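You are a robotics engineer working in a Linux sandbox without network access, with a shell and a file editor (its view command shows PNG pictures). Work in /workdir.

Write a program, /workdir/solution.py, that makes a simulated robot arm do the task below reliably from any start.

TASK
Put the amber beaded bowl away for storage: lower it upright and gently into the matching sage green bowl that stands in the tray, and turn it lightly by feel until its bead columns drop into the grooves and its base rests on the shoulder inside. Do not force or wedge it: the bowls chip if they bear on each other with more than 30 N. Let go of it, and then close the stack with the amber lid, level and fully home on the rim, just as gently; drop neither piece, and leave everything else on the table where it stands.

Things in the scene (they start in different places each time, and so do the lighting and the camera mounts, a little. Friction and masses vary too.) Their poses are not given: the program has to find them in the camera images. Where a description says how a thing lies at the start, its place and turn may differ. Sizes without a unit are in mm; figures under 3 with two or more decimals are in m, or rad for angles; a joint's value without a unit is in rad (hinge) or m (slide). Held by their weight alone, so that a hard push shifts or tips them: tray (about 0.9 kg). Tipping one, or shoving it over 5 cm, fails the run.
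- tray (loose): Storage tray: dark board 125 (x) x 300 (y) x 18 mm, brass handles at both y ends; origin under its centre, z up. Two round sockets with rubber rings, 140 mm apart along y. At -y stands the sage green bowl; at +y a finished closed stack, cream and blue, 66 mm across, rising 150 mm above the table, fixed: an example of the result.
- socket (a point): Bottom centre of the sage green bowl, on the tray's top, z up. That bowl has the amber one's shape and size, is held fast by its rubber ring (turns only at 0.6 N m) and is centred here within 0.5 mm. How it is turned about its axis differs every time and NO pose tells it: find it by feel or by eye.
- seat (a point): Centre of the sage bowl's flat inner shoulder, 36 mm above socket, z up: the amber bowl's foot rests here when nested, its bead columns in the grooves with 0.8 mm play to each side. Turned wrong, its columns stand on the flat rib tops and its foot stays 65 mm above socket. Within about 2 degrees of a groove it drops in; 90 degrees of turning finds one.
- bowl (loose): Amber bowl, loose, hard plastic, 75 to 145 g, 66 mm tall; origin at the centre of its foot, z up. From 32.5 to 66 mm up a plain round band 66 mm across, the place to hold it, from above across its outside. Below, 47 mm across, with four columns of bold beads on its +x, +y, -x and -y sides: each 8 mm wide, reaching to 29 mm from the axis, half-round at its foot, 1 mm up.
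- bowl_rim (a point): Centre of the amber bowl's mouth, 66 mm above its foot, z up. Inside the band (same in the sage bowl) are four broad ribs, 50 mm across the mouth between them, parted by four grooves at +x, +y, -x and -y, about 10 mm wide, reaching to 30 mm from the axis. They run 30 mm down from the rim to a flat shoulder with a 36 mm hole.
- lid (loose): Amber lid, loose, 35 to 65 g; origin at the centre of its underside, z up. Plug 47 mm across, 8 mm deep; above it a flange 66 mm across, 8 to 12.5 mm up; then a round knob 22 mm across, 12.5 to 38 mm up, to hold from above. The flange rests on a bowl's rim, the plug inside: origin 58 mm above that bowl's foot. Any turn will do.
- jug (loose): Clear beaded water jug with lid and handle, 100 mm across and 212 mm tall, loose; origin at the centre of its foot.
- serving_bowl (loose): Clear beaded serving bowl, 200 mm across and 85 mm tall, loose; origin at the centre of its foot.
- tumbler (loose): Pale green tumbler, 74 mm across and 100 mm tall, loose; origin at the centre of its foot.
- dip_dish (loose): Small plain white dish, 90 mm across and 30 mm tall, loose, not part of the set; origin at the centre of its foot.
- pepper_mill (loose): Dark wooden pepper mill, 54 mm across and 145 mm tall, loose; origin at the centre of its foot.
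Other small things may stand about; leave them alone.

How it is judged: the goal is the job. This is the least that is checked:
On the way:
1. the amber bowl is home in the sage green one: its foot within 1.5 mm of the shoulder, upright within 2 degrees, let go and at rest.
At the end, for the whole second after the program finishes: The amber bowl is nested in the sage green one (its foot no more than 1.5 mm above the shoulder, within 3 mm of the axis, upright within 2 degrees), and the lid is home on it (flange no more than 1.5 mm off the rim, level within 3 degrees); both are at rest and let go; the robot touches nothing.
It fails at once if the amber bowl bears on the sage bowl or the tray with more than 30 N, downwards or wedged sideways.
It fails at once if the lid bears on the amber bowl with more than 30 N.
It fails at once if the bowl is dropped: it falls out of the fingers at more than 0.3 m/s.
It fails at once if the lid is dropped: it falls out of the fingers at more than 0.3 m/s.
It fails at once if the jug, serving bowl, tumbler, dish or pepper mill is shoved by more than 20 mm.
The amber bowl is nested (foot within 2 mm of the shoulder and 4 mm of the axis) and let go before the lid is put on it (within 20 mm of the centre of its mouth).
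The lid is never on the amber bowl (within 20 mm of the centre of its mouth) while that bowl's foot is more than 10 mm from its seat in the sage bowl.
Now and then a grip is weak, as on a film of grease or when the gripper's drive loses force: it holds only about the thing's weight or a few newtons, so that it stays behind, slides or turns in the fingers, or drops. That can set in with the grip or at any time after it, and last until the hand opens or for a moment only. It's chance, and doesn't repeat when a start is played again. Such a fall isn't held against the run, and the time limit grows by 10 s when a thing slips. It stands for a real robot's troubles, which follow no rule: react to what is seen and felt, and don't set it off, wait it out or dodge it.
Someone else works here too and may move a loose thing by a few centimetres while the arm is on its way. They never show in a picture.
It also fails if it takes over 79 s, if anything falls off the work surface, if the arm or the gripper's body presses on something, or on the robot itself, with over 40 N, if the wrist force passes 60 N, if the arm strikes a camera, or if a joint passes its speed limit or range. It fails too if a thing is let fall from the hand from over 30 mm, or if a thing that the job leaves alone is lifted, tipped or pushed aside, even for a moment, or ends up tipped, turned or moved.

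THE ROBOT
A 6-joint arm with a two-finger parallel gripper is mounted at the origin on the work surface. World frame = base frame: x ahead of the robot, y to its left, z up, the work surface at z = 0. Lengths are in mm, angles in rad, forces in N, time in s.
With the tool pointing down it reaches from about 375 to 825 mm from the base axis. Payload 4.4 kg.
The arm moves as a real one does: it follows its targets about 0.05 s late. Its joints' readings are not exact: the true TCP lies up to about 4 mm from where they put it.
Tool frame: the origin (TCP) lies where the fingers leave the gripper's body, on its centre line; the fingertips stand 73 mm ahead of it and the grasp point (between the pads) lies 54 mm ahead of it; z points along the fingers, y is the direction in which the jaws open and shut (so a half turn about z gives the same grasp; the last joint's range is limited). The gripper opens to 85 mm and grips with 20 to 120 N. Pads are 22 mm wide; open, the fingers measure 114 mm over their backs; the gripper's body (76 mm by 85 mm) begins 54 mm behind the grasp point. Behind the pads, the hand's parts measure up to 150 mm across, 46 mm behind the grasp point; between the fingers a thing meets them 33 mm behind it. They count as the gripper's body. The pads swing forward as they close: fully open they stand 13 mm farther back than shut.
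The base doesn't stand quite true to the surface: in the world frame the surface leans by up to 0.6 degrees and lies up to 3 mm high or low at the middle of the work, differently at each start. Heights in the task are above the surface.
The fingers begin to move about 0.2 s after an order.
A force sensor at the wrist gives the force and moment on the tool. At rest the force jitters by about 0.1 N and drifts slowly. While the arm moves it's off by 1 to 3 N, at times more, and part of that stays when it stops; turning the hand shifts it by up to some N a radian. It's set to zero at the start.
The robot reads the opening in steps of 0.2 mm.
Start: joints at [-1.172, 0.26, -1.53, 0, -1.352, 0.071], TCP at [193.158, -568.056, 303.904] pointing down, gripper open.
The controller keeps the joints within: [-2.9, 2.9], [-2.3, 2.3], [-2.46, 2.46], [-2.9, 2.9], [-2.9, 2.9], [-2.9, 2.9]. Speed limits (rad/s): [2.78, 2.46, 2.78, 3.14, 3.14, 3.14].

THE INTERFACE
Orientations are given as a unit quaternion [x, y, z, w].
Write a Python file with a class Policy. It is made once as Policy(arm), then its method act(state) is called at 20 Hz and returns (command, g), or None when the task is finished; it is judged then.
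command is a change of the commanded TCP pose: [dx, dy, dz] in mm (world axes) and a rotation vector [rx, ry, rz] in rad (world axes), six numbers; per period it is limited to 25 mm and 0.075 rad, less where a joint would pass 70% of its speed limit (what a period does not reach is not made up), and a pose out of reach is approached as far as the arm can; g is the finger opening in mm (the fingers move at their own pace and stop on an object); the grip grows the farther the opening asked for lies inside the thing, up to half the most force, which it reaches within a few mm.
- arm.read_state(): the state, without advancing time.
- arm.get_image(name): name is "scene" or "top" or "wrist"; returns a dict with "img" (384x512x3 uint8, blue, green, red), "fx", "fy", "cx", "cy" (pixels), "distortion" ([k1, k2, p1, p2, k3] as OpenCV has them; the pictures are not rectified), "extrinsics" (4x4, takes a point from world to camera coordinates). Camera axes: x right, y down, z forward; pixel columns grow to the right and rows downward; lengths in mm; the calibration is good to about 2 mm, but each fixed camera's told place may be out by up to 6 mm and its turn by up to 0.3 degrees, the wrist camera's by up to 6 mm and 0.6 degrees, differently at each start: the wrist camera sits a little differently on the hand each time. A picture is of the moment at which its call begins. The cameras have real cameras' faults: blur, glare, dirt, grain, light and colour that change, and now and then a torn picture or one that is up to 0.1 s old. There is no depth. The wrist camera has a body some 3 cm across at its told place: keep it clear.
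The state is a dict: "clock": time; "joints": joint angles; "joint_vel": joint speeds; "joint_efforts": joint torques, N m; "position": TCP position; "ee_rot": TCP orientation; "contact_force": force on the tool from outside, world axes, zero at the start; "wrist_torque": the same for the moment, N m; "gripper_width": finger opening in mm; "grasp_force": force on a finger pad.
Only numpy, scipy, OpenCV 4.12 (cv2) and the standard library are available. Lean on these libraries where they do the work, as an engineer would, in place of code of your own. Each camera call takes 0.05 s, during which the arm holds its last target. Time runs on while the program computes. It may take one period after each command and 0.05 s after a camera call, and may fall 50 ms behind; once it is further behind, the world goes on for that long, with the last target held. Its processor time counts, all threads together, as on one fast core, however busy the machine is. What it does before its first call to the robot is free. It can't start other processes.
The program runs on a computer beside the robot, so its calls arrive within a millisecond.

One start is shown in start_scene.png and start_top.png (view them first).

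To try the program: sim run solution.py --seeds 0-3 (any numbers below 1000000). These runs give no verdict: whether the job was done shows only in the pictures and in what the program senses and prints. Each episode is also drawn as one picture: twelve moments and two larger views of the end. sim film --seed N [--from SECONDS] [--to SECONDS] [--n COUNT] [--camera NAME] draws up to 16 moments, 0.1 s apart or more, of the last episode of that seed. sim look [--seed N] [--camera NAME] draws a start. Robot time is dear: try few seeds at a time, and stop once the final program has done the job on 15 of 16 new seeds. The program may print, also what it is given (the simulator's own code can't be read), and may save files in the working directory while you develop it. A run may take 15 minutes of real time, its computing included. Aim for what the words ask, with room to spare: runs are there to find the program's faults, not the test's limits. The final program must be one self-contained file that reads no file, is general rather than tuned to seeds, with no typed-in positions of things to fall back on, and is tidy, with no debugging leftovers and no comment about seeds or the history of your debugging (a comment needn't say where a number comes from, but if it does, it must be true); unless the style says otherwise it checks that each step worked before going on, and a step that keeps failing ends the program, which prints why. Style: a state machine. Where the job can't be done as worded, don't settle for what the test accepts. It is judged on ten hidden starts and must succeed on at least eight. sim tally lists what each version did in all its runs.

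View /workdir/start_scene.png

View /workdir/start_top.png

```bash
cd /workdir; ls -la; sim --help; sim run --help; sim look --help; sim film --help; nproc; python3 -c "import cv2,scipy,numpy;print(cv2.__version__,scipy.__version__,numpy.__version__)"
```

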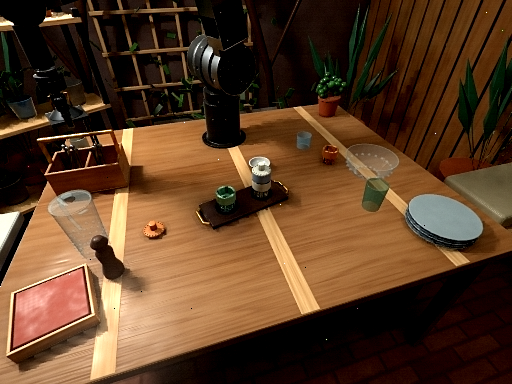

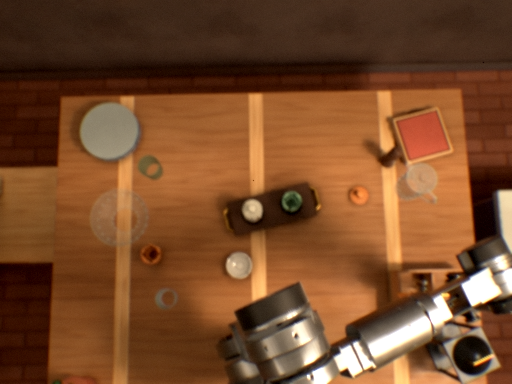

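```text
total 568
drwxr-xr-x  3 agent agent   4096 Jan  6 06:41 .
drwxr-xr-x 23 root  root    4096 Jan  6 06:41 ..
drwxr-xr-x  2 agent agent   4096 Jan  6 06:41 pics
-rw-r--r--  1 agent agent 295078 Jan  1  1970 start_scene.png
-rw-r--r--  1 agent agent 266265 Jan  1  1970 start_top.png
usage: sim [-h] {run,look,film,tally} ...

positional arguments:
  {run,look,film,tally}

options:
  -h, --help            show this help message and exit
usage: sim run [-h] [--seeds SEEDS] [--film] program

positional arguments:
  program

options:
  -h, --help     show this help message and exit
  --seeds SEEDS
  --film
usage: sim look [-h] [--seed SEED] [--camera CAMERA]

options:
  -h, --help       show this help message and exit
  --seed SEED
  --camera CAMERA
usage: sim film [-h] [--seed SEED] [--from START] [--to STOP] [--n N]
                [--camera CAMERA]

options:
  -h, --help       show this help message and exit
  --seed SEED
  --from START
  --to STOP
  --n N
  --camera CAMERA
4
4.12.0 1.16.1 2.3.5
```

```bash
cd /workdir; for s in 0 1 2 3 4 5; do for c in top scene; do sim look --seed $s --camera $c; done; done; sim look --seed 0 --camera wrist; ls pics; sim tally
```

```text
picture: /workdir/pics/look_1.png
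picture: /workdir/pics/look_2.png
picture: /workdir/pics/look_3.png
picture: /workdir/pics/look_4.png
picture: /workdir/pics/look_5.png
picture: /workdir/pics/look_6.png
picture: /workdir/pics/look_7.png
picture: /workdir/pics/look_8.png
picture: /workdir/pics/look_9.png
picture: /workdir/pics/look_10.png
picture: /workdir/pics/look_11.png
picture: /workdir/pics/look_12.png
picture: /workdir/pics/look_13.png
look_1.png
look_10.png
look_11.png
look_12.png
look_13.png
look_2.png
look_3.png
look_4.png
look_5.png
look_6.png
look_7.png
look_8.png
look_9.png
no runs yet
```

```bash
cd /workdir; python3 -c "
import cv2,numpy as np
I=[cv2.imread(f'pics/look_{i}.png') for i in range(1,14)]
print([i.shape for i in I])
cv2.imwrite('m1.png',np.vstack([np.hstack(I[0:6:2]),np.hstack(I[6:12:2])]))
cv2.imwrite('m2.png',np.vstack([np.hstack(I[1:6:2]),np.hstack(I[7:12:2])]))
"
```

View /workdir/m1.png

View /workdir/m2.png

View /workdir/pics/look_13.png

```text
[(384, 512, 3), (384, 512, 3), (384, 512, 3), (384, 512, 3), (384, 512, 3), (384, 512, 3), (384, 512, 3), (384, 512, 3), (384, 512, 3), (384, 512, 3), (384, 512, 3), (384, 512, 3), (384, 512, 3)]
```

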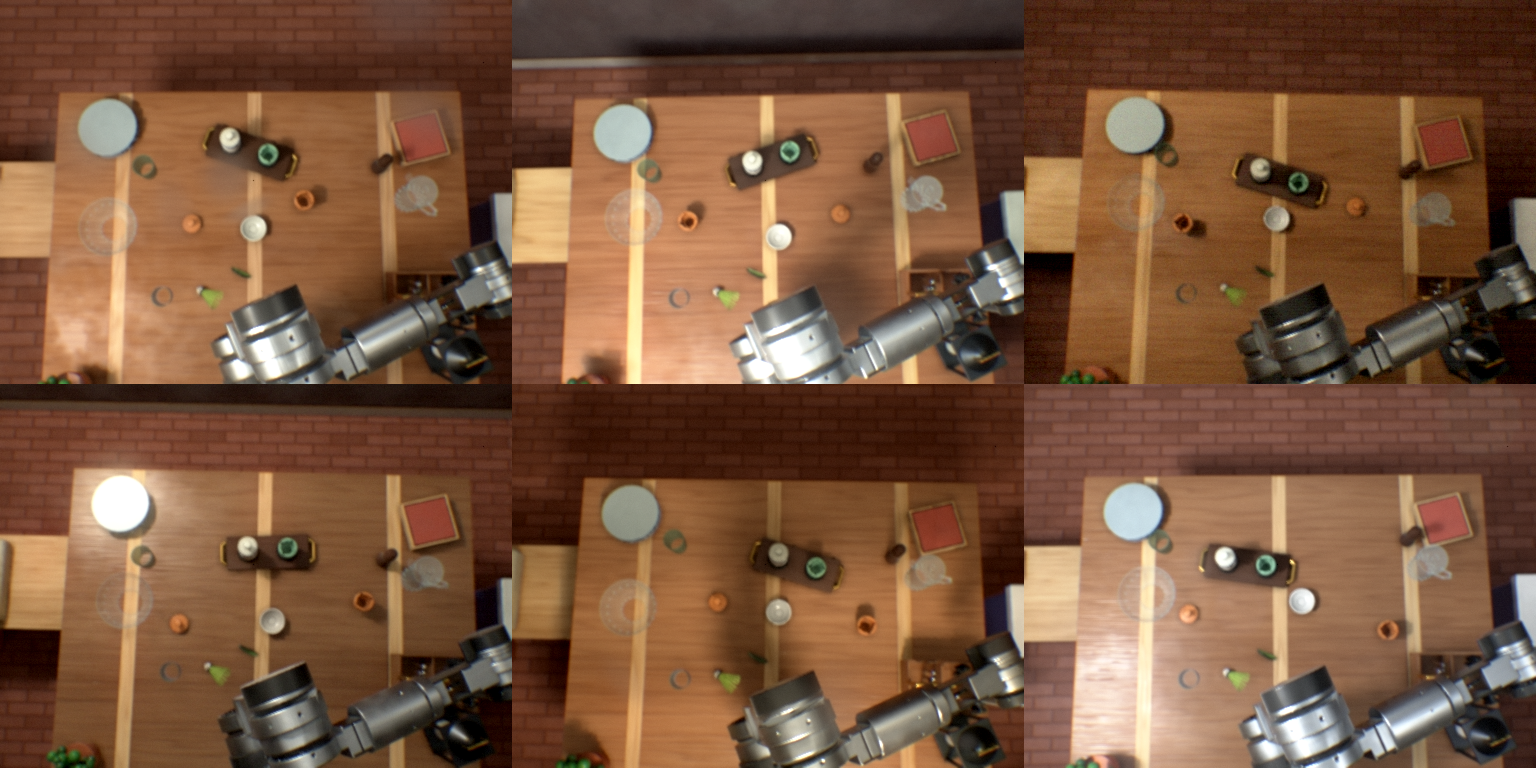

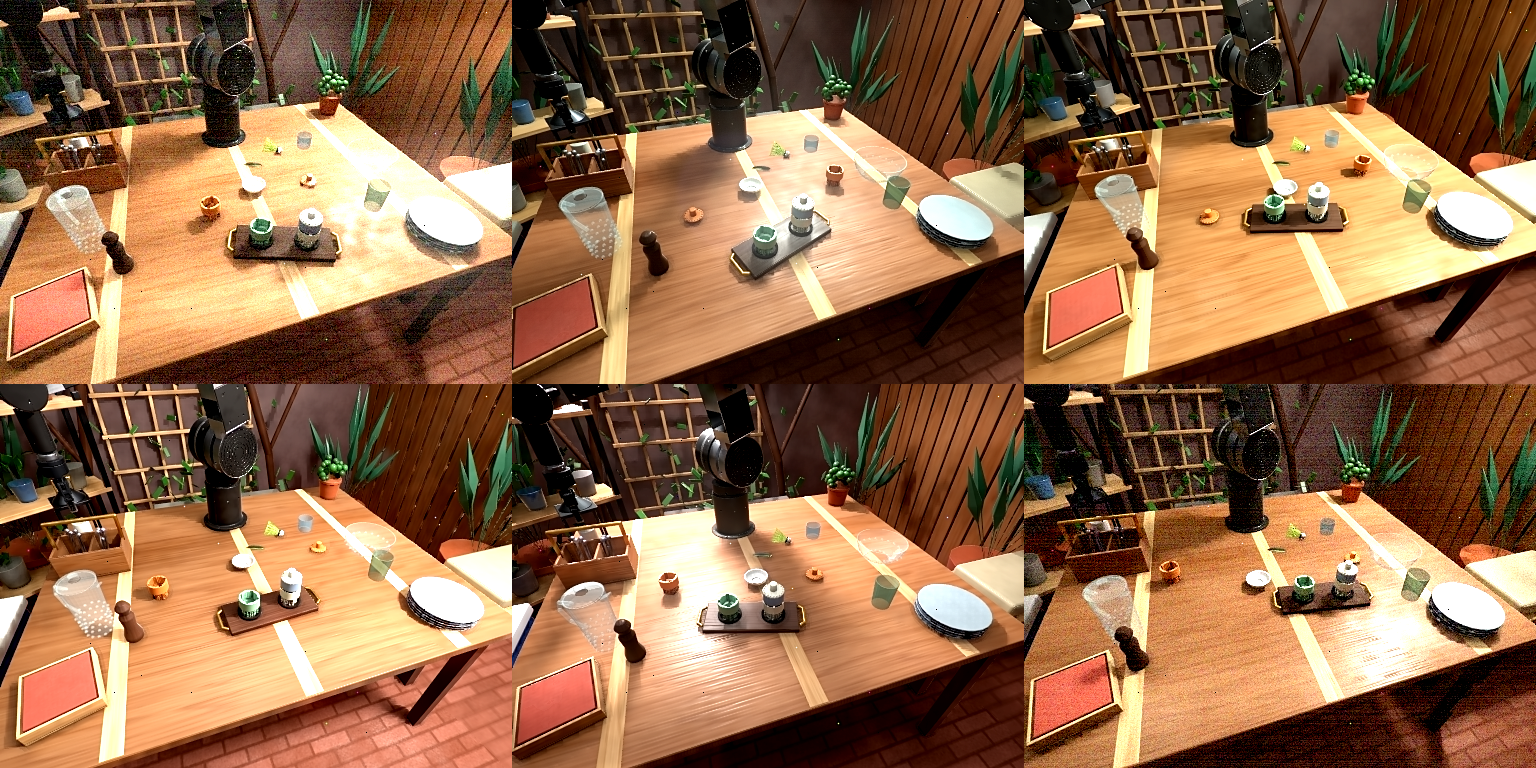

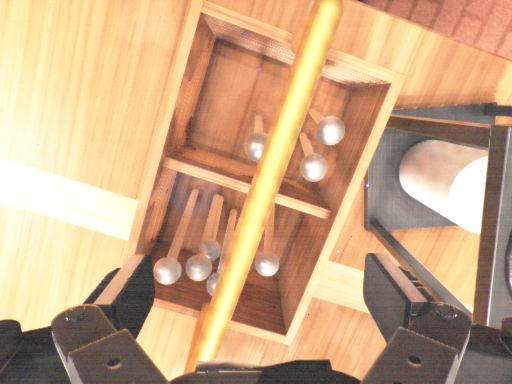

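```bash
cd /workdir; mkdir -p dev data; cat > dev/probe0.py <<'E'
import numpy as np, pickle
np.set_printoptions(precision=4,suppress=True,linewidth=150)
class Policy:
    def __init__(s,arm):
        s.arm=arm
    def act(s,st):
        print(st)
        d={'st':st}
        for n in ('top','scene','wrist'):
            im=s.arm.get_image(n); d[n]=im
            print(n,{k:v for k,v in im.items() if k!='img'})
            print(np.linalg.inv(im['extrinsics']))
        pickle.dump(d,open('/workdir/data/p0.pkl','wb'))
        return None
E
sim run dev/probe0.py --seeds 0; ls data
```

```text
seed 0: ran (1.45 s)
  peaks (forces smoothed over 0.04 s; joint_speed as a share of its limit): {'wrist_N': 0.04, 'joint_speed': 0.0}
  printed:
    {'clock': 0.0, 'joints': array([-1.1718,  0.2605, -1.5304,  0.0001, -1.3517,  0.0713]), 'joint_vel': array([ 0.0009, -0.0005, -0.0023, -0.0007, -0.0008, -0.0001]), 'joint_efforts': array([ -0.1597, -55.8839,  46.7239,  -1.357 ,  -0.0011,   0.0196]), 'position': array([ 193.083 , -567.8324,  303.3384]), 'ee_rot': array([ 0.813 , -0.5823, -0.0004, -0.0003]), 'contact_force': array([0., 0., 0.]), 'wrist_torque': array([-0.0001, -0.001 ,  0.0006]), 'grasp_force': 0.0, 'gripper_width': 85.37599999999999}
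    top {'fx': 487.46666666666664, 'fy': 487.46666666666664, 'cx': 261.68666666666667, 'cy': 202.38, 'distortion': array([-0.0038,  0.    ,  0.    ,  0.    ,  0.    ]), 'extrinsics': array([[  -0.0073,   -1.    ,   -0.005 ,   -0.7869],
           [  -0.9886,    0.008 ,   -0.1505,  527.1883],
           [   0.1506,    0.0038,   -0.9886, 1683.5812],
           [   0.    ,    0.    ,    0.    ,    1.    ]])}
    [[  -0.0073   -0.9886    0.1506  267.6833]
     [  -1.        0.008     0.0038  -11.3861]
     [  -0.005    -0.1505   -0.9886 1743.7287]
     [   0.        0.        0.        1.    ]]
    scene {'fx': 278.93333333333334, 'fy': 278.93333333333334, 'cx': 255.76666666666668, 'cy': 191.76666666666668, 'distortion': array([0., 0., 0., 0., 0.]), 'extrinsics': array([[   0.2948,    0.9555,    0.0101, -160.2417],
           [   0.619 ,   -0.183 ,   -0.7638, -263.5819],
           [  -0.7279,    0.2314,   -0.6454, 1382.2688],
           [   0.    ,    0.    ,    0.    ,    1.    ]])}
    [[   0.2948    0.619    -0.7279 1216.61  ]
     [   0.9555   -0.183     0.2314 -214.9593]
     [   0.0101   -0.7638   -0.6454  692.4396]
     [   0.        0.        0.        1.    ]]
    wrist {'fx': 349.024, 'fy': 349.5146666666667, 'cx': 255.5, 'cy': 191.5, 'distortion': array([-0.0368,  0.055 ,  0.    ,  0.    ,  0.    ]), 'extrinsics': array([[ -0.9467,  -0.3222,   0.0008,  -1.2316],
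           [ -0.3108,   0.9138,   0.2614, 545.3689],
           [ -0.085 ,   0.2472,  -0.9652, 533.5797],
           [  0.    ,   0.    ,   0.    ,   1.    ]])}
    [[  -0.9467   -0.3108   -0.085   213.6835]
     [  -0.3222    0.9138    0.2472 -630.6703]
     [   0.0008    0.2614   -0.9652  372.4654]
     [   0.        0.        0.        1.    ]]
1 run
p0.pkl
```

```bash
cd /workdir; mkdir -p data/top; for s in $(seq 0 47); do p=$(sim look --seed $s --camera top | awk '{print $2}'); mv $p data/top/$s.png; done; python3 -c "
import cv2,numpy as np
I=[cv2.imread(f'data/top/{i}.png')[80:330,70:454] for i in range(48)]
cv2.imwrite('m1.png',np.vstack([np.hstack(I[6+4*r:10+4*r]) for r in range(5)]))
cv2.imwrite('m2.png',np.vstack([np.hstack(I[26+4*r:30+4*r]) for r in range(5)]))
"; sim tally
```

View /workdir/m1.png

View /workdir/m2.png

```text
version 1, dev/probe0.py: 1 runs, on seeds 0; peak wrist force 0 N, highest fall 0 mm, largest shift of a thing to be left alone 0 mm
The program as it stands hasn't run.
```

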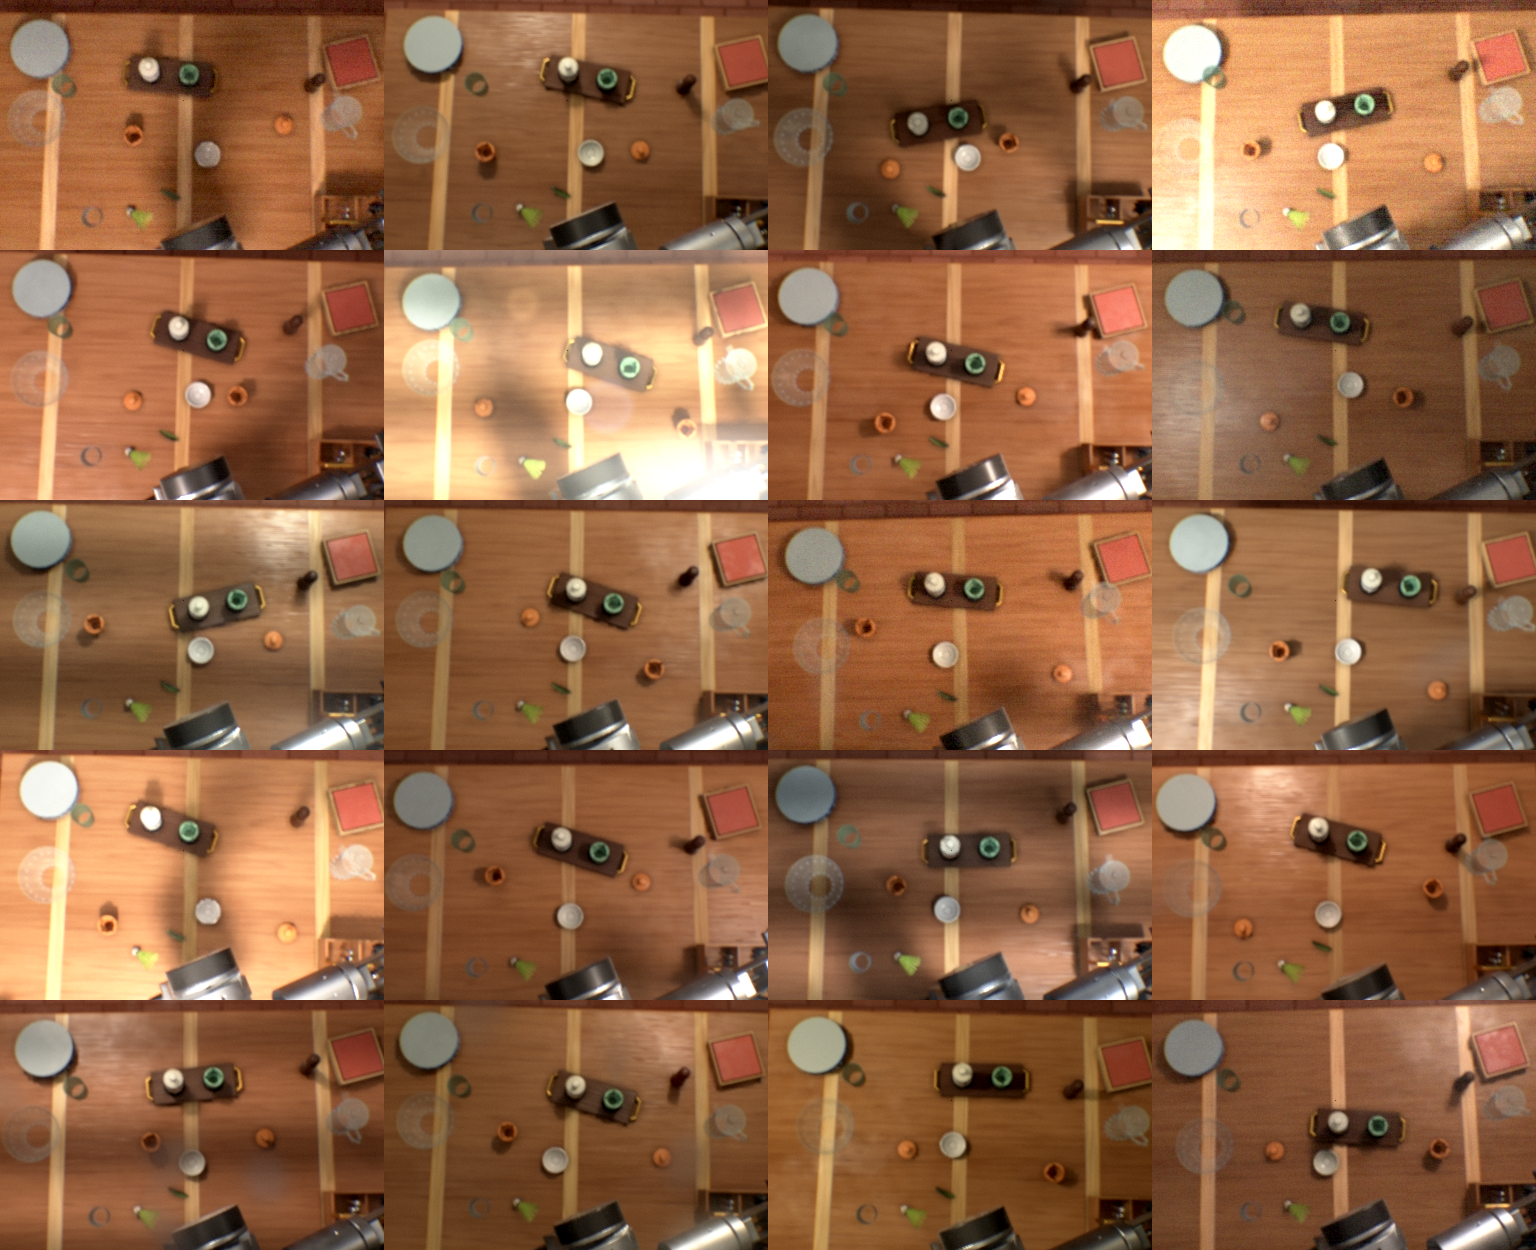

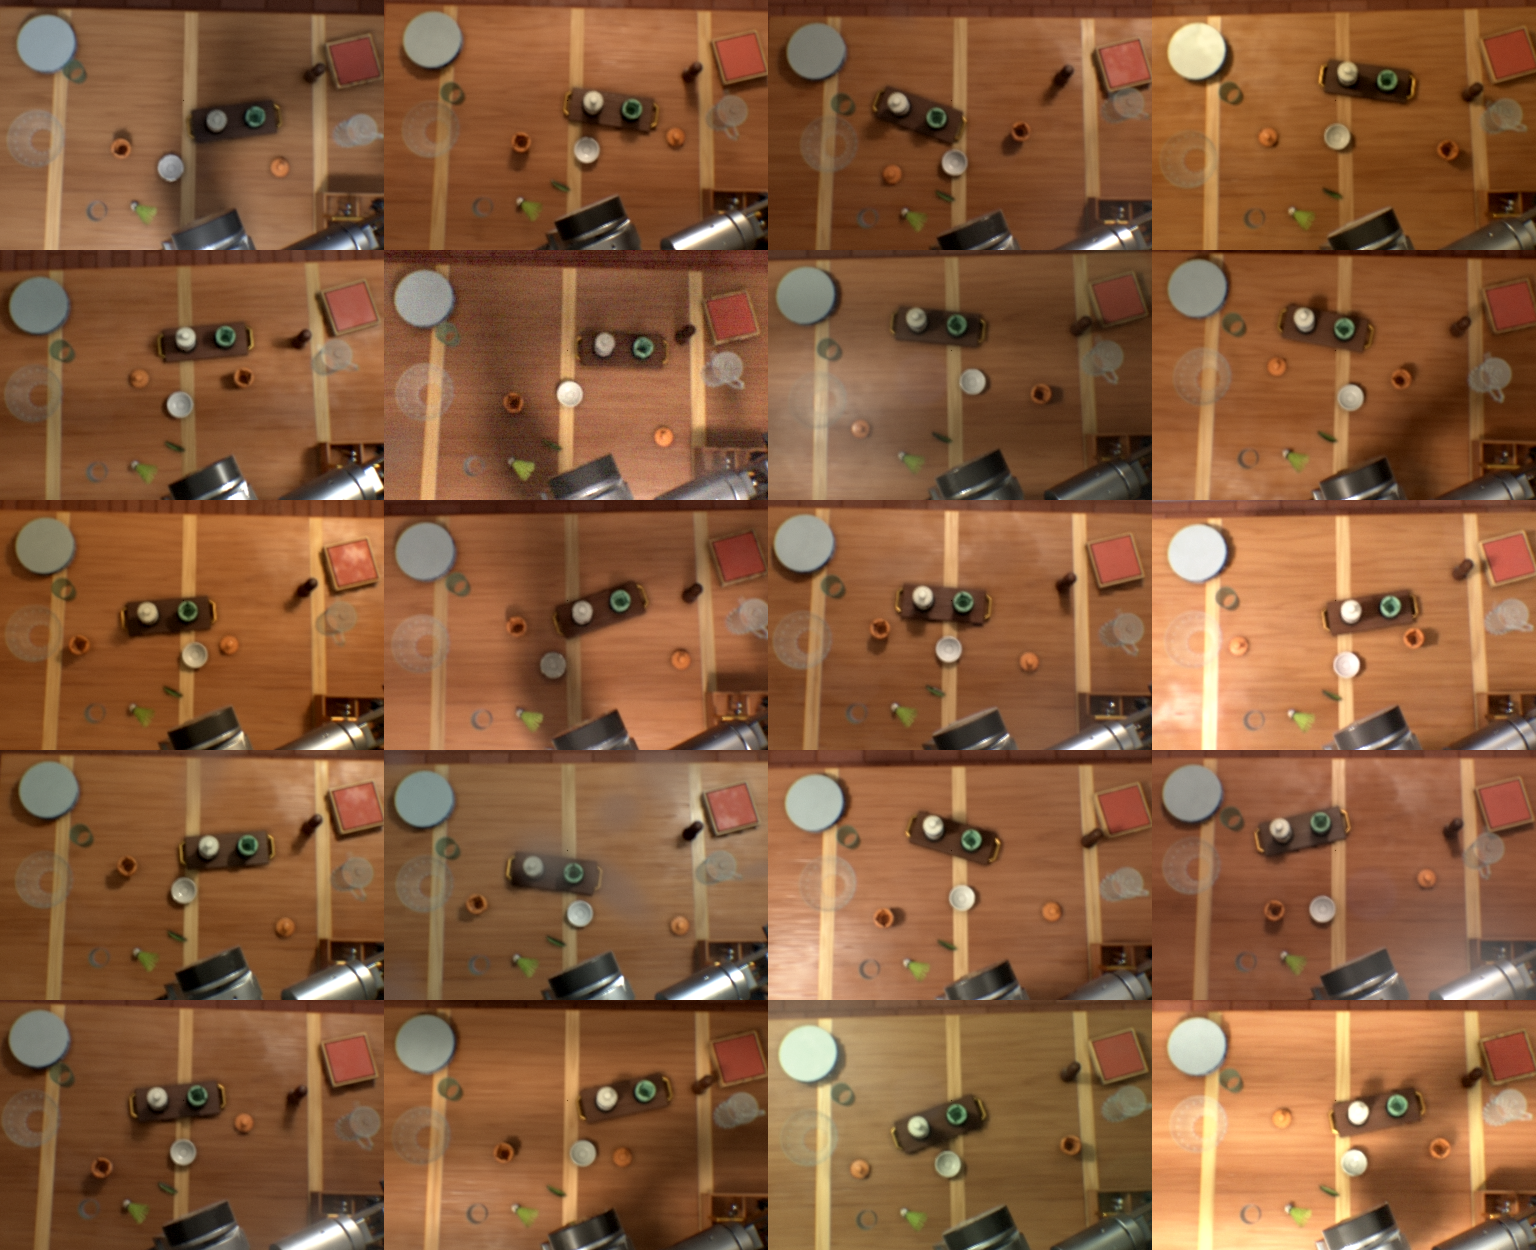

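```bash
cd /workdir; python3 -c "
import cv2,numpy as np
rows=[]
for i in (11,9,13,22,31,44,45):
    im=cv2.imread(f'data/top/{i}.png')[120:300,100:420]
    f=np.log(cv2.GaussianBlur(im.astype(np.float32),(0,0),1)+8)
    def n(a):
        a=a-cv2.medianBlur(np.clip(a*80+100,0,255).astype(np.uint8),41).astype(np.float32)/80+100/80
        return cv2.cvtColor(np.clip(a*250+128,0,255).astype(np.uint8),cv2.COLOR_GRAY2BGR)
    rows.append(np.hstack([im,n(f[...,2]-f[...,0]),n(f[...,2]-f[...,1]),n(f[...,2])]))
cv2.imwrite('m1.png',np.vstack(rows))
"
```

View /workdir/m1.png

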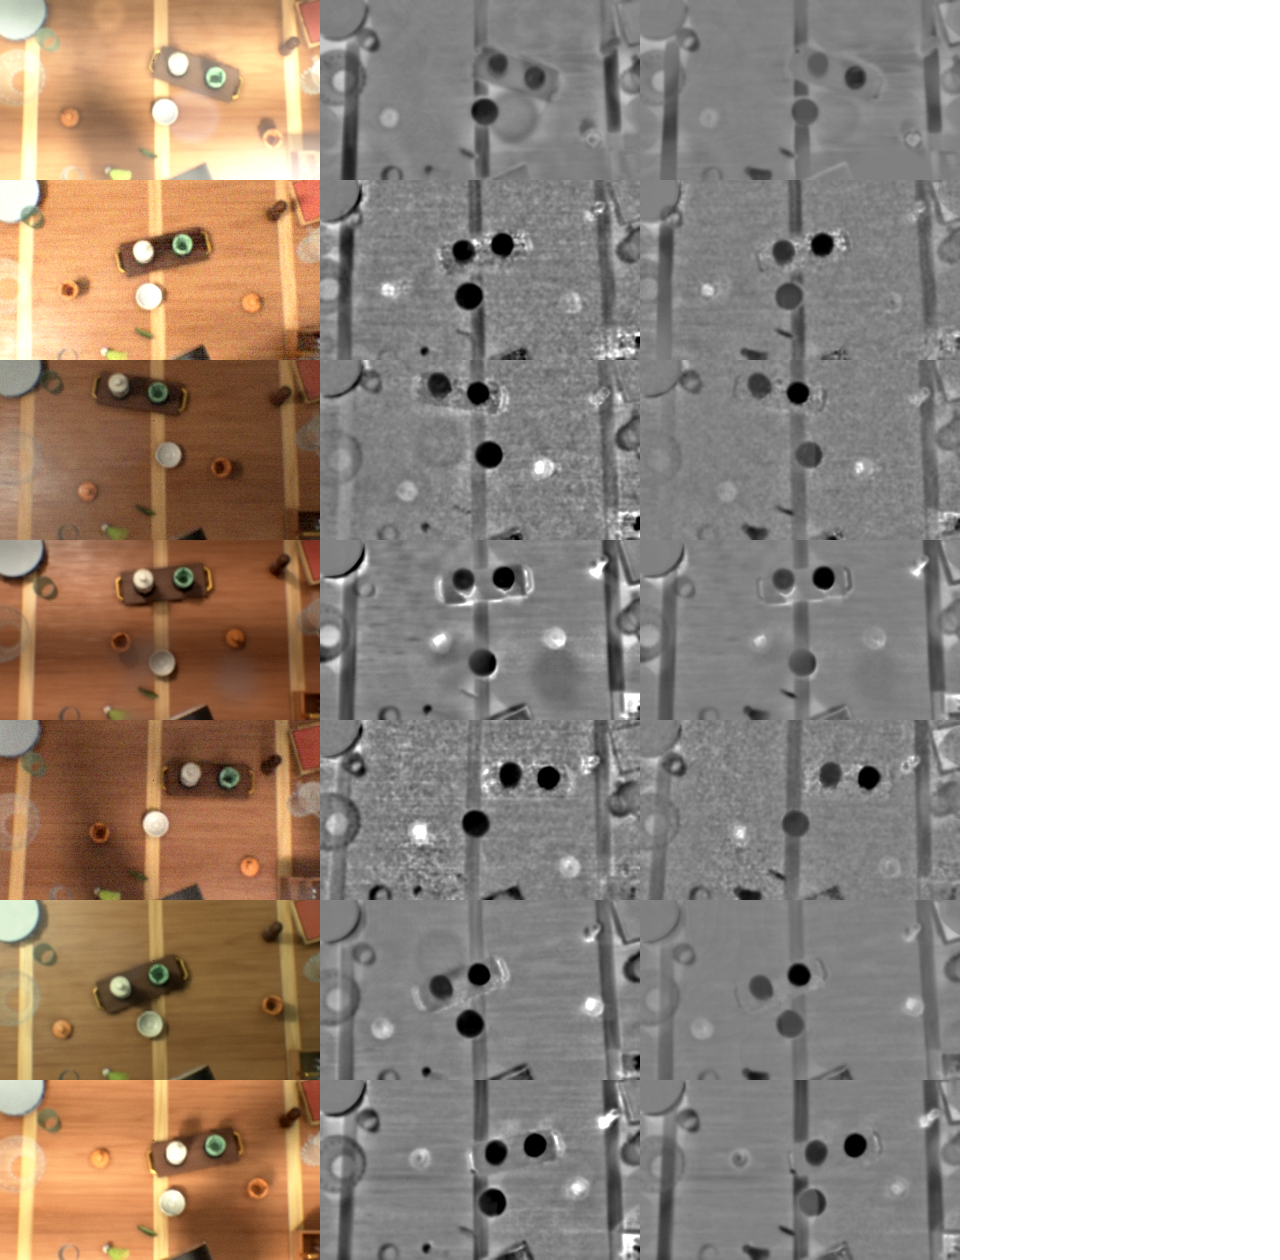

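```bash
cd /workdir; cat > dev/top.py <<'E'
import cv2,numpy as np,pickle
from scipy import ndimage
def project(cam,P):
    E=cam['extrinsics']; q=P@E[:3,:3].T+E[:3,3]
    x=q[...,0]/q[...,2]; y=q[...,1]/q[...,2]; r=x*x+y*y
    k1,k2,p1,p2,k3=cam['distortion']; d=1+r*(k1+r*(k2+r*k3))
    return np.stack([cam['fx']*(x*d+2*p1*x*y+p2*(r+2*x*x))+cam['cx'],cam['fy']*(y*d+p1*(r+2*y*y)+2*p2*x*y)+cam['cy']],-1)
CELL=4.
def ring(img,r0,r1,a=None):
    n=int(r1/CELL)+1; x,y=np.mgrid[-n:n+1,-n:n+1]*CELL; r=np.hypot(x,y)
    k=(r>=r0)&(r<=r1)
    if a is not None: k&=(x*np.cos(a)+y*np.sin(a))>=r*np.cos(np.pi/8)
    return cv2.filter2D(img,-1,(k/k.sum()).astype(np.float32))
def survey(cam):
    X,Y=np.mgrid[200:950:CELL,-700:700:CELL]
    def plan(z):
        uv=project(cam,np.stack([X,Y,np.full_like(X,z)],-1)).astype(np.float32)
        return np.log(cv2.remap(cv2.GaussianBlur(cam['img'].astype(np.float32),(0,0),.8),uv,None,cv2.INTER_LINEAR,borderMode=cv2.BORDER_REPLICATE)+10)
    reach=(np.hypot(X,Y)>350)&(np.hypot(X,Y)<850)
    def peaks(S,n=4):
        m=(S==ndimage.maximum_filter(S,15))&reach
        o=np.argsort(-S[m])[:n]
        return [(X[m][i],Y[m][i],round(float(S[m][i]),3)) for i in o]
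    A=np.arange(8)*np.pi/4
    out={}
    L=plan(84); g=L[...,1]-L[...,2]
    sec=np.sort([ring(g,42,54,a) for a in A],0)
    out['sage']=peaks(np.minimum(ring(g,0,16),ring(g,16,30))-sec[-2])
    for name,z in(('bowl',60),('lid',15)):
        L=plan(z); o=L[...,2]-L[...,0]; v=L[...,2]
        near=np.sort([ring(o,40,54,a) for a in A],0); far=np.sort([ring(o,95,120,a) for a in A],0)
        edge=np.sort([ring(o,18,30,a) for a in A],0)
        bg=np.maximum(near[-3],far[-3])
        amber=np.minimum(ring(o,0,30),edge[1:4].mean(0)+.03)-bg
        rimv=np.sort([ring(v,22,32,a) for a in A],0)
        vb=np.median([ring(v,40,54,a) for a in A],0)
        bright=rimv[2:6].mean(0)-vb
        g=L[...,1]-L[...,2]
        hollow=ring(L[...,1],24,32)-ring(L[...,1],0,15)
        a=np.sqrt(np.maximum(amber,0)*1)
        if name=='bowl': S=np.minimum(amber*2,hollow)+np.minimum(bright+.1,0)
        else: S=np.minimum(amber,.3)+np.minimum(bright+.02,0)-np.maximum(hollow-.03,0)
        out[name]=peaks(S)
    return out
if __name__=='__main__':
    import time
    cam=pickle.load(open('data/p0.pkl','rb'))['top']
    T=[]
    for i in range(48):
        cam['img']=cv2.imread(f'data/top/{i}.png'); t=time.process_time(); o=survey(cam); t=time.process_time()-t
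        print(i,round(t,2),{k:[(int(v[0][0]),int(v[0][1])),[p[2] for p in v[:3]]] for k,v in o.items()})
        im=cam['img'].copy()
        for k,z,c in(('sage',84,(0,255,0)),('bowl',60,(255,0,0)),('lid',15,(255,255,255))):
            u=project(cam,np.array([*o[k][0][:2],z])); cv2.circle(im,(int(u[0]+.5),int(u[1]+.5)),14,c,1)
        T.append(im[110:290,120:410])
    cv2.imwrite('m1.png',np.vstack([np.hstack(T[6*r:6*r+6]) for r in range(8)]))
E
python3 dev/top.py
```

View /workdir/m1.png

```text
0 0.42 {'sage': [(692, -24), [0.563, 0.214, 0.191]], 'bowl': [(532, -152), [0.465, 0.161, 0.126]], 'lid': [(220, -464), [0.177, 0.134, 0.09]]}
1 0.3 {'sage': [(700, -60), [0.461, 0.234, 0.211]], 'bowl': [(464, 292), [0.452, 0.17, 0.155]], 'lid': [(492, -244), [0.2, 0.095, 0.058]]}
2 0.3 {'sage': [(592, -52), [0.713, 0.295, 0.213]], 'bowl': [(456, 352), [0.72, 0.449, 0.239]], 'lid': [(528, -264), [0.165, 0.135, 0.104]]}
3 0.29 {'sage': [(660, -92), [0.625, 0.308, 0.173]], 'bowl': [(472, -356), [0.683, 0.321, 0.229]], 'lid': [(396, 288), [0.29, 0.225, 0.219]]}
4 0.29 {'sage': [(584, -152), [0.577, 0.304, 0.218]], 'bowl': [(388, -320), [0.673, 0.224, 0.121]], 'lid': [(480, 200), [0.233, 0.105, 0.075]]}
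5 0.29 {'sage': [(596, 64), [0.51, 0.222, 0.202]], 'bowl': [(372, -356), [0.595, 0.137, 0.119]], 'lid': [(376, -376), [0.272, 0.165, 0.12]]}
6 0.28 {'sage': [(692, 4), [0.562, 0.256, 0.247]], 'bowl': [(484, 200), [0.572, 0.274, 0.229]], 'lid': [(328, -700), [0.178, 0.169, 0.168]]}
7 0.28 {'sage': [(672, -116), [0.621, 0.241, 0.232]], 'bowl': [(428, 304), [0.668, 0.4, 0.22]], 'lid': [(420, -236), [0.297, 0.149, 0.114]]}
8 0.28 {'sage': [(536, 0), [0.801, 0.475, 0.252]], 'bowl': [(456, -172), [0.653, 0.287, 0.258]], 'lid': [(364, 252), [0.225, 0.121, 0.118]]}
9 0.28 {'sage': [(580, -72), [0.502, 0.312, 0.192]], 'bowl': [(428, 316), [0.393, 0.127, 0.116]], 'lid': [(200, -464), [0.161, 0.136, 0.13]]}
10 0.28 {'sage': [(636, -88), [0.597, 0.293, 0.224]], 'bowl': [(256, -456), [0.504, 0.455, 0.219]], 'lid': [(200, -464), [0.236, 0.225, 0.102]]}
11 0.27 {'sage': [(540, -184), [0.267, 0.141, 0.121]], 'bowl': [(412, -508), [0.076, 0.069, 0.063]], 'lid': [(408, 324), [0.158, 0.063, 0.058]]}
12 0.28 {'sage': [(552, -60), [0.539, 0.304, 0.183]], 'bowl': [(252, -484), [0.629, 0.309, 0.208]], 'lid': [(600, 180), [0.17, 0.136, 0.127]]}
13 0.31 {'sage': [(696, 8), [0.545, 0.21, 0.188]], 'bowl': [(436, -212), [0.622, 0.171, 0.136]], 'lid': [(436, -224), [0.185, 0.119, 0.078]]}
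14 0.31 {'sage': [(600, -164), [0.429, 0.194, 0.167]], 'bowl': [(524, 336), [0.609, 0.119, 0.078]], 'lid': [(460, -296), [0.26, 0.199, 0.063]]}
15 0.33 {'sage': [(588, -136), [0.59, 0.303, 0.282]], 'bowl': [(360, -268), [0.624, 0.136, 0.128]], 'lid': [(548, 164), [0.2, 0.091, 0.072]]}
16 0.33 {'sage': [(640, -52), [0.613, 0.332, 0.215]], 'bowl': [(508, 328), [0.491, 0.29, 0.288]], 'lid': [(520, 348), [0.162, 0.084, 0.069]]}
17 0.32 {'sage': [(648, -236), [0.568, 0.271, 0.256]], 'bowl': [(428, 220), [0.725, 0.222, 0.138]], 'lid': [(280, -336), [0.251, 0.117, 0.076]]}
18 0.32 {'sage': [(668, 4), [0.538, 0.246, 0.207]], 'bowl': [(344, 288), [0.286, 0.118, 0.1]], 'lid': [(628, -88), [0.066, 0.055, 0.05]]}
19 0.31 {'sage': [(592, -88), [0.631, 0.309, 0.207]], 'bowl': [(516, 280), [0.613, 0.185, 0.104]], 'lid': [(500, -232), [0.208, 0.151, 0.107]]}
20 0.31 {'sage': [(608, -108), [0.53, 0.247, 0.241]], 'bowl': [(480, 216), [0.746, 0.182, 0.179]], 'lid': [(384, -252), [0.239, 0.136, 0.06]]}
21 0.31 {'sage': [(632, -52), [0.634, 0.279, 0.241]], 'bowl': [(464, -308), [0.627, 0.298, 0.251]], 'lid': [(332, 360), [0.222, 0.115, 0.099]]}
22 0.31 {'sage': [(680, -80), [0.583, 0.25, 0.149]], 'bowl': [(472, 144), [0.369, 0.324, 0.265]], 'lid': [(472, -276), [0.268, 0.201, 0.191]]}
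23 0.3 {'sage': [(604, -136), [0.521, 0.286, 0.188]], 'bowl': [(492, 232), [0.804, 0.375, 0.267]], 'lid': [(404, -296), [0.151, 0.101, 0.09]]}
24 0.31 {'sage': [(680, -152), [0.77, 0.45, 0.336]], 'bowl': [(348, -332), [0.465, 0.266, 0.223]], 'lid': [(588, -528), [0.213, 0.168, 0.151]]}
25 0.31 {'sage': [(512, -120), [0.578, 0.331, 0.199]], 'bowl': [(428, -328), [0.565, 0.344, 0.173]], 'lid': [(428, 248), [0.217, 0.096, 0.077]]}
26 0.3 {'sage': [(540, -220), [0.561, 0.282, 0.274]], 'bowl': [(436, 240), [0.505, 0.137, 0.111]], 'lid': [(368, -312), [0.205, 0.112, 0.06]]}
27 0.31 {'sage': [(568, -200), [0.612, 0.286, 0.222]], 'bowl': [(452, 180), [0.533, 0.321, 0.259]], 'lid': [(472, -360), [0.244, 0.119, 0.074]]}
28 0.31 {'sage': [(540, 76), [0.62, 0.304, 0.208]], 'bowl': [(500, -216), [0.38, 0.196, 0.187]], 'lid': [(336, 244), [0.182, 0.115, 0.104]]}
29 0.32 {'sage': [(672, -156), [0.654, 0.273, 0.201]], 'bowl': [(416, -364), [0.434, 0.293, 0.288]], 'lid': [(200, -516), [0.3, 0.3, 0.3]]}
30 0.3 {'sage': [(648, -124), [0.655, 0.372, 0.3]], 'bowl': [(504, -184), [0.473, 0.266, 0.223]], 'lid': [(456, 540), [0.204, 0.159, 0.13]]}
31 0.31 {'sage': [(608, -236), [0.534, 0.281, 0.174]], 'bowl': [(424, 212), [0.775, 0.304, 0.118]], 'lid': [(304, -316), [0.233, 0.1, 0.07]]}
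32 0.31 {'sage': [(688, 4), [0.519, 0.288, 0.187]], 'bowl': [(448, -288), [0.515, 0.152, 0.126]], 'lid': [(448, -304), [0.197, 0.108, 0.101]]}
33 0.3 {'sage': [(676, -8), [0.604, 0.353, 0.27]], 'bowl': [(500, -212), [0.328, 0.154, 0.151]], 'lid': [(512, -220), [0.18, 0.159, 0.144]]}
34 0.29 {'sage': [(564, 8), [0.631, 0.364, 0.299]], 'bowl': [(448, 380), [0.555, 0.286, 0.249]], 'lid': [(236, -584), [0.163, 0.136, 0.121]]}
35 0.3 {'sage': [(592, -160), [0.664, 0.34, 0.277]], 'bowl': [(512, 200), [0.556, 0.199, 0.177]], 'lid': [(400, -372), [0.225, 0.171, 0.062]]}
36 0.31 {'sage': [(596, -16), [0.561, 0.287, 0.19]], 'bowl': [(500, 280), [0.366, 0.217, 0.12]], 'lid': [(388, -252), [0.141, 0.131, 0.096]]}
37 0.29 {'sage': [(576, -164), [0.58, 0.329, 0.16]], 'bowl': [(252, -516), [0.397, 0.384, 0.253]], 'lid': [(200, -524), [0.235, 0.18, 0.109]]}
38 0.29 {'sage': [(616, -200), [0.554, 0.291, 0.207]], 'bowl': [(544, 224), [0.585, 0.28, 0.254]], 'lid': [(324, -336), [0.166, 0.136, 0.136]]}
39 0.29 {'sage': [(516, 8), [0.279, 0.182, 0.112]], 'bowl': [(420, 340), [0.54, 0.161, 0.129]], 'lid': [(336, -372), [0.187, 0.097, 0.091]]}
40 0.28 {'sage': [(632, -44), [0.621, 0.306, 0.186]], 'bowl': [(368, 260), [0.648, 0.274, 0.267]], 'lid': [(388, -328), [0.267, 0.072, 0.065]]}
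41 0.28 {'sage': [(696, 76), [0.414, 0.214, 0.19]], 'bowl': [(388, 236), [0.3, 0.118, 0.092]], 'lid': [(508, -304), [0.118, 0.047, 0.047]]}
42 0.29 {'sage': [(616, -24), [0.562, 0.301, 0.197]], 'bowl': [(364, 312), [0.309, 0.234, 0.168]], 'lid': [(520, -192), [0.175, 0.17, 0.111]]}
43 0.29 {'sage': [(632, -244), [0.583, 0.286, 0.275]], 'bowl': [(424, 248), [0.706, 0.307, 0.173]], 'lid': [(408, -172), [0.223, 0.094, 0.08]]}
44 0.29 {'sage': [(548, 8), [0.545, 0.229, 0.198]], 'bowl': [(444, -384), [0.498, 0.172, 0.122]], 'lid': [(364, 344), [0.183, 0.163, 0.049]]}
45 0.29 {'sage': [(580, -188), [0.558, 0.313, 0.272]], 'bowl': [(432, -336), [0.418, 0.337, 0.276]], 'lid': [(200, -508), [0.177, 0.125, 0.121]]}
46 0.29 {'sage': [(588, -156), [0.705, 0.343, 0.312]], 'bowl': [(352, -336), [0.581, 0.222, 0.182]], 'lid': [(444, 208), [0.274, 0.053, 0.053]]}
47 0.29 {'sage': [(572, -136), [0.591, 0.241, 0.212]], 'bowl': [(436, 348), [0.514, 0.216, 0.175]], 'lid': [(492, -320), [0.26, 0.098, 0.082]]}
```

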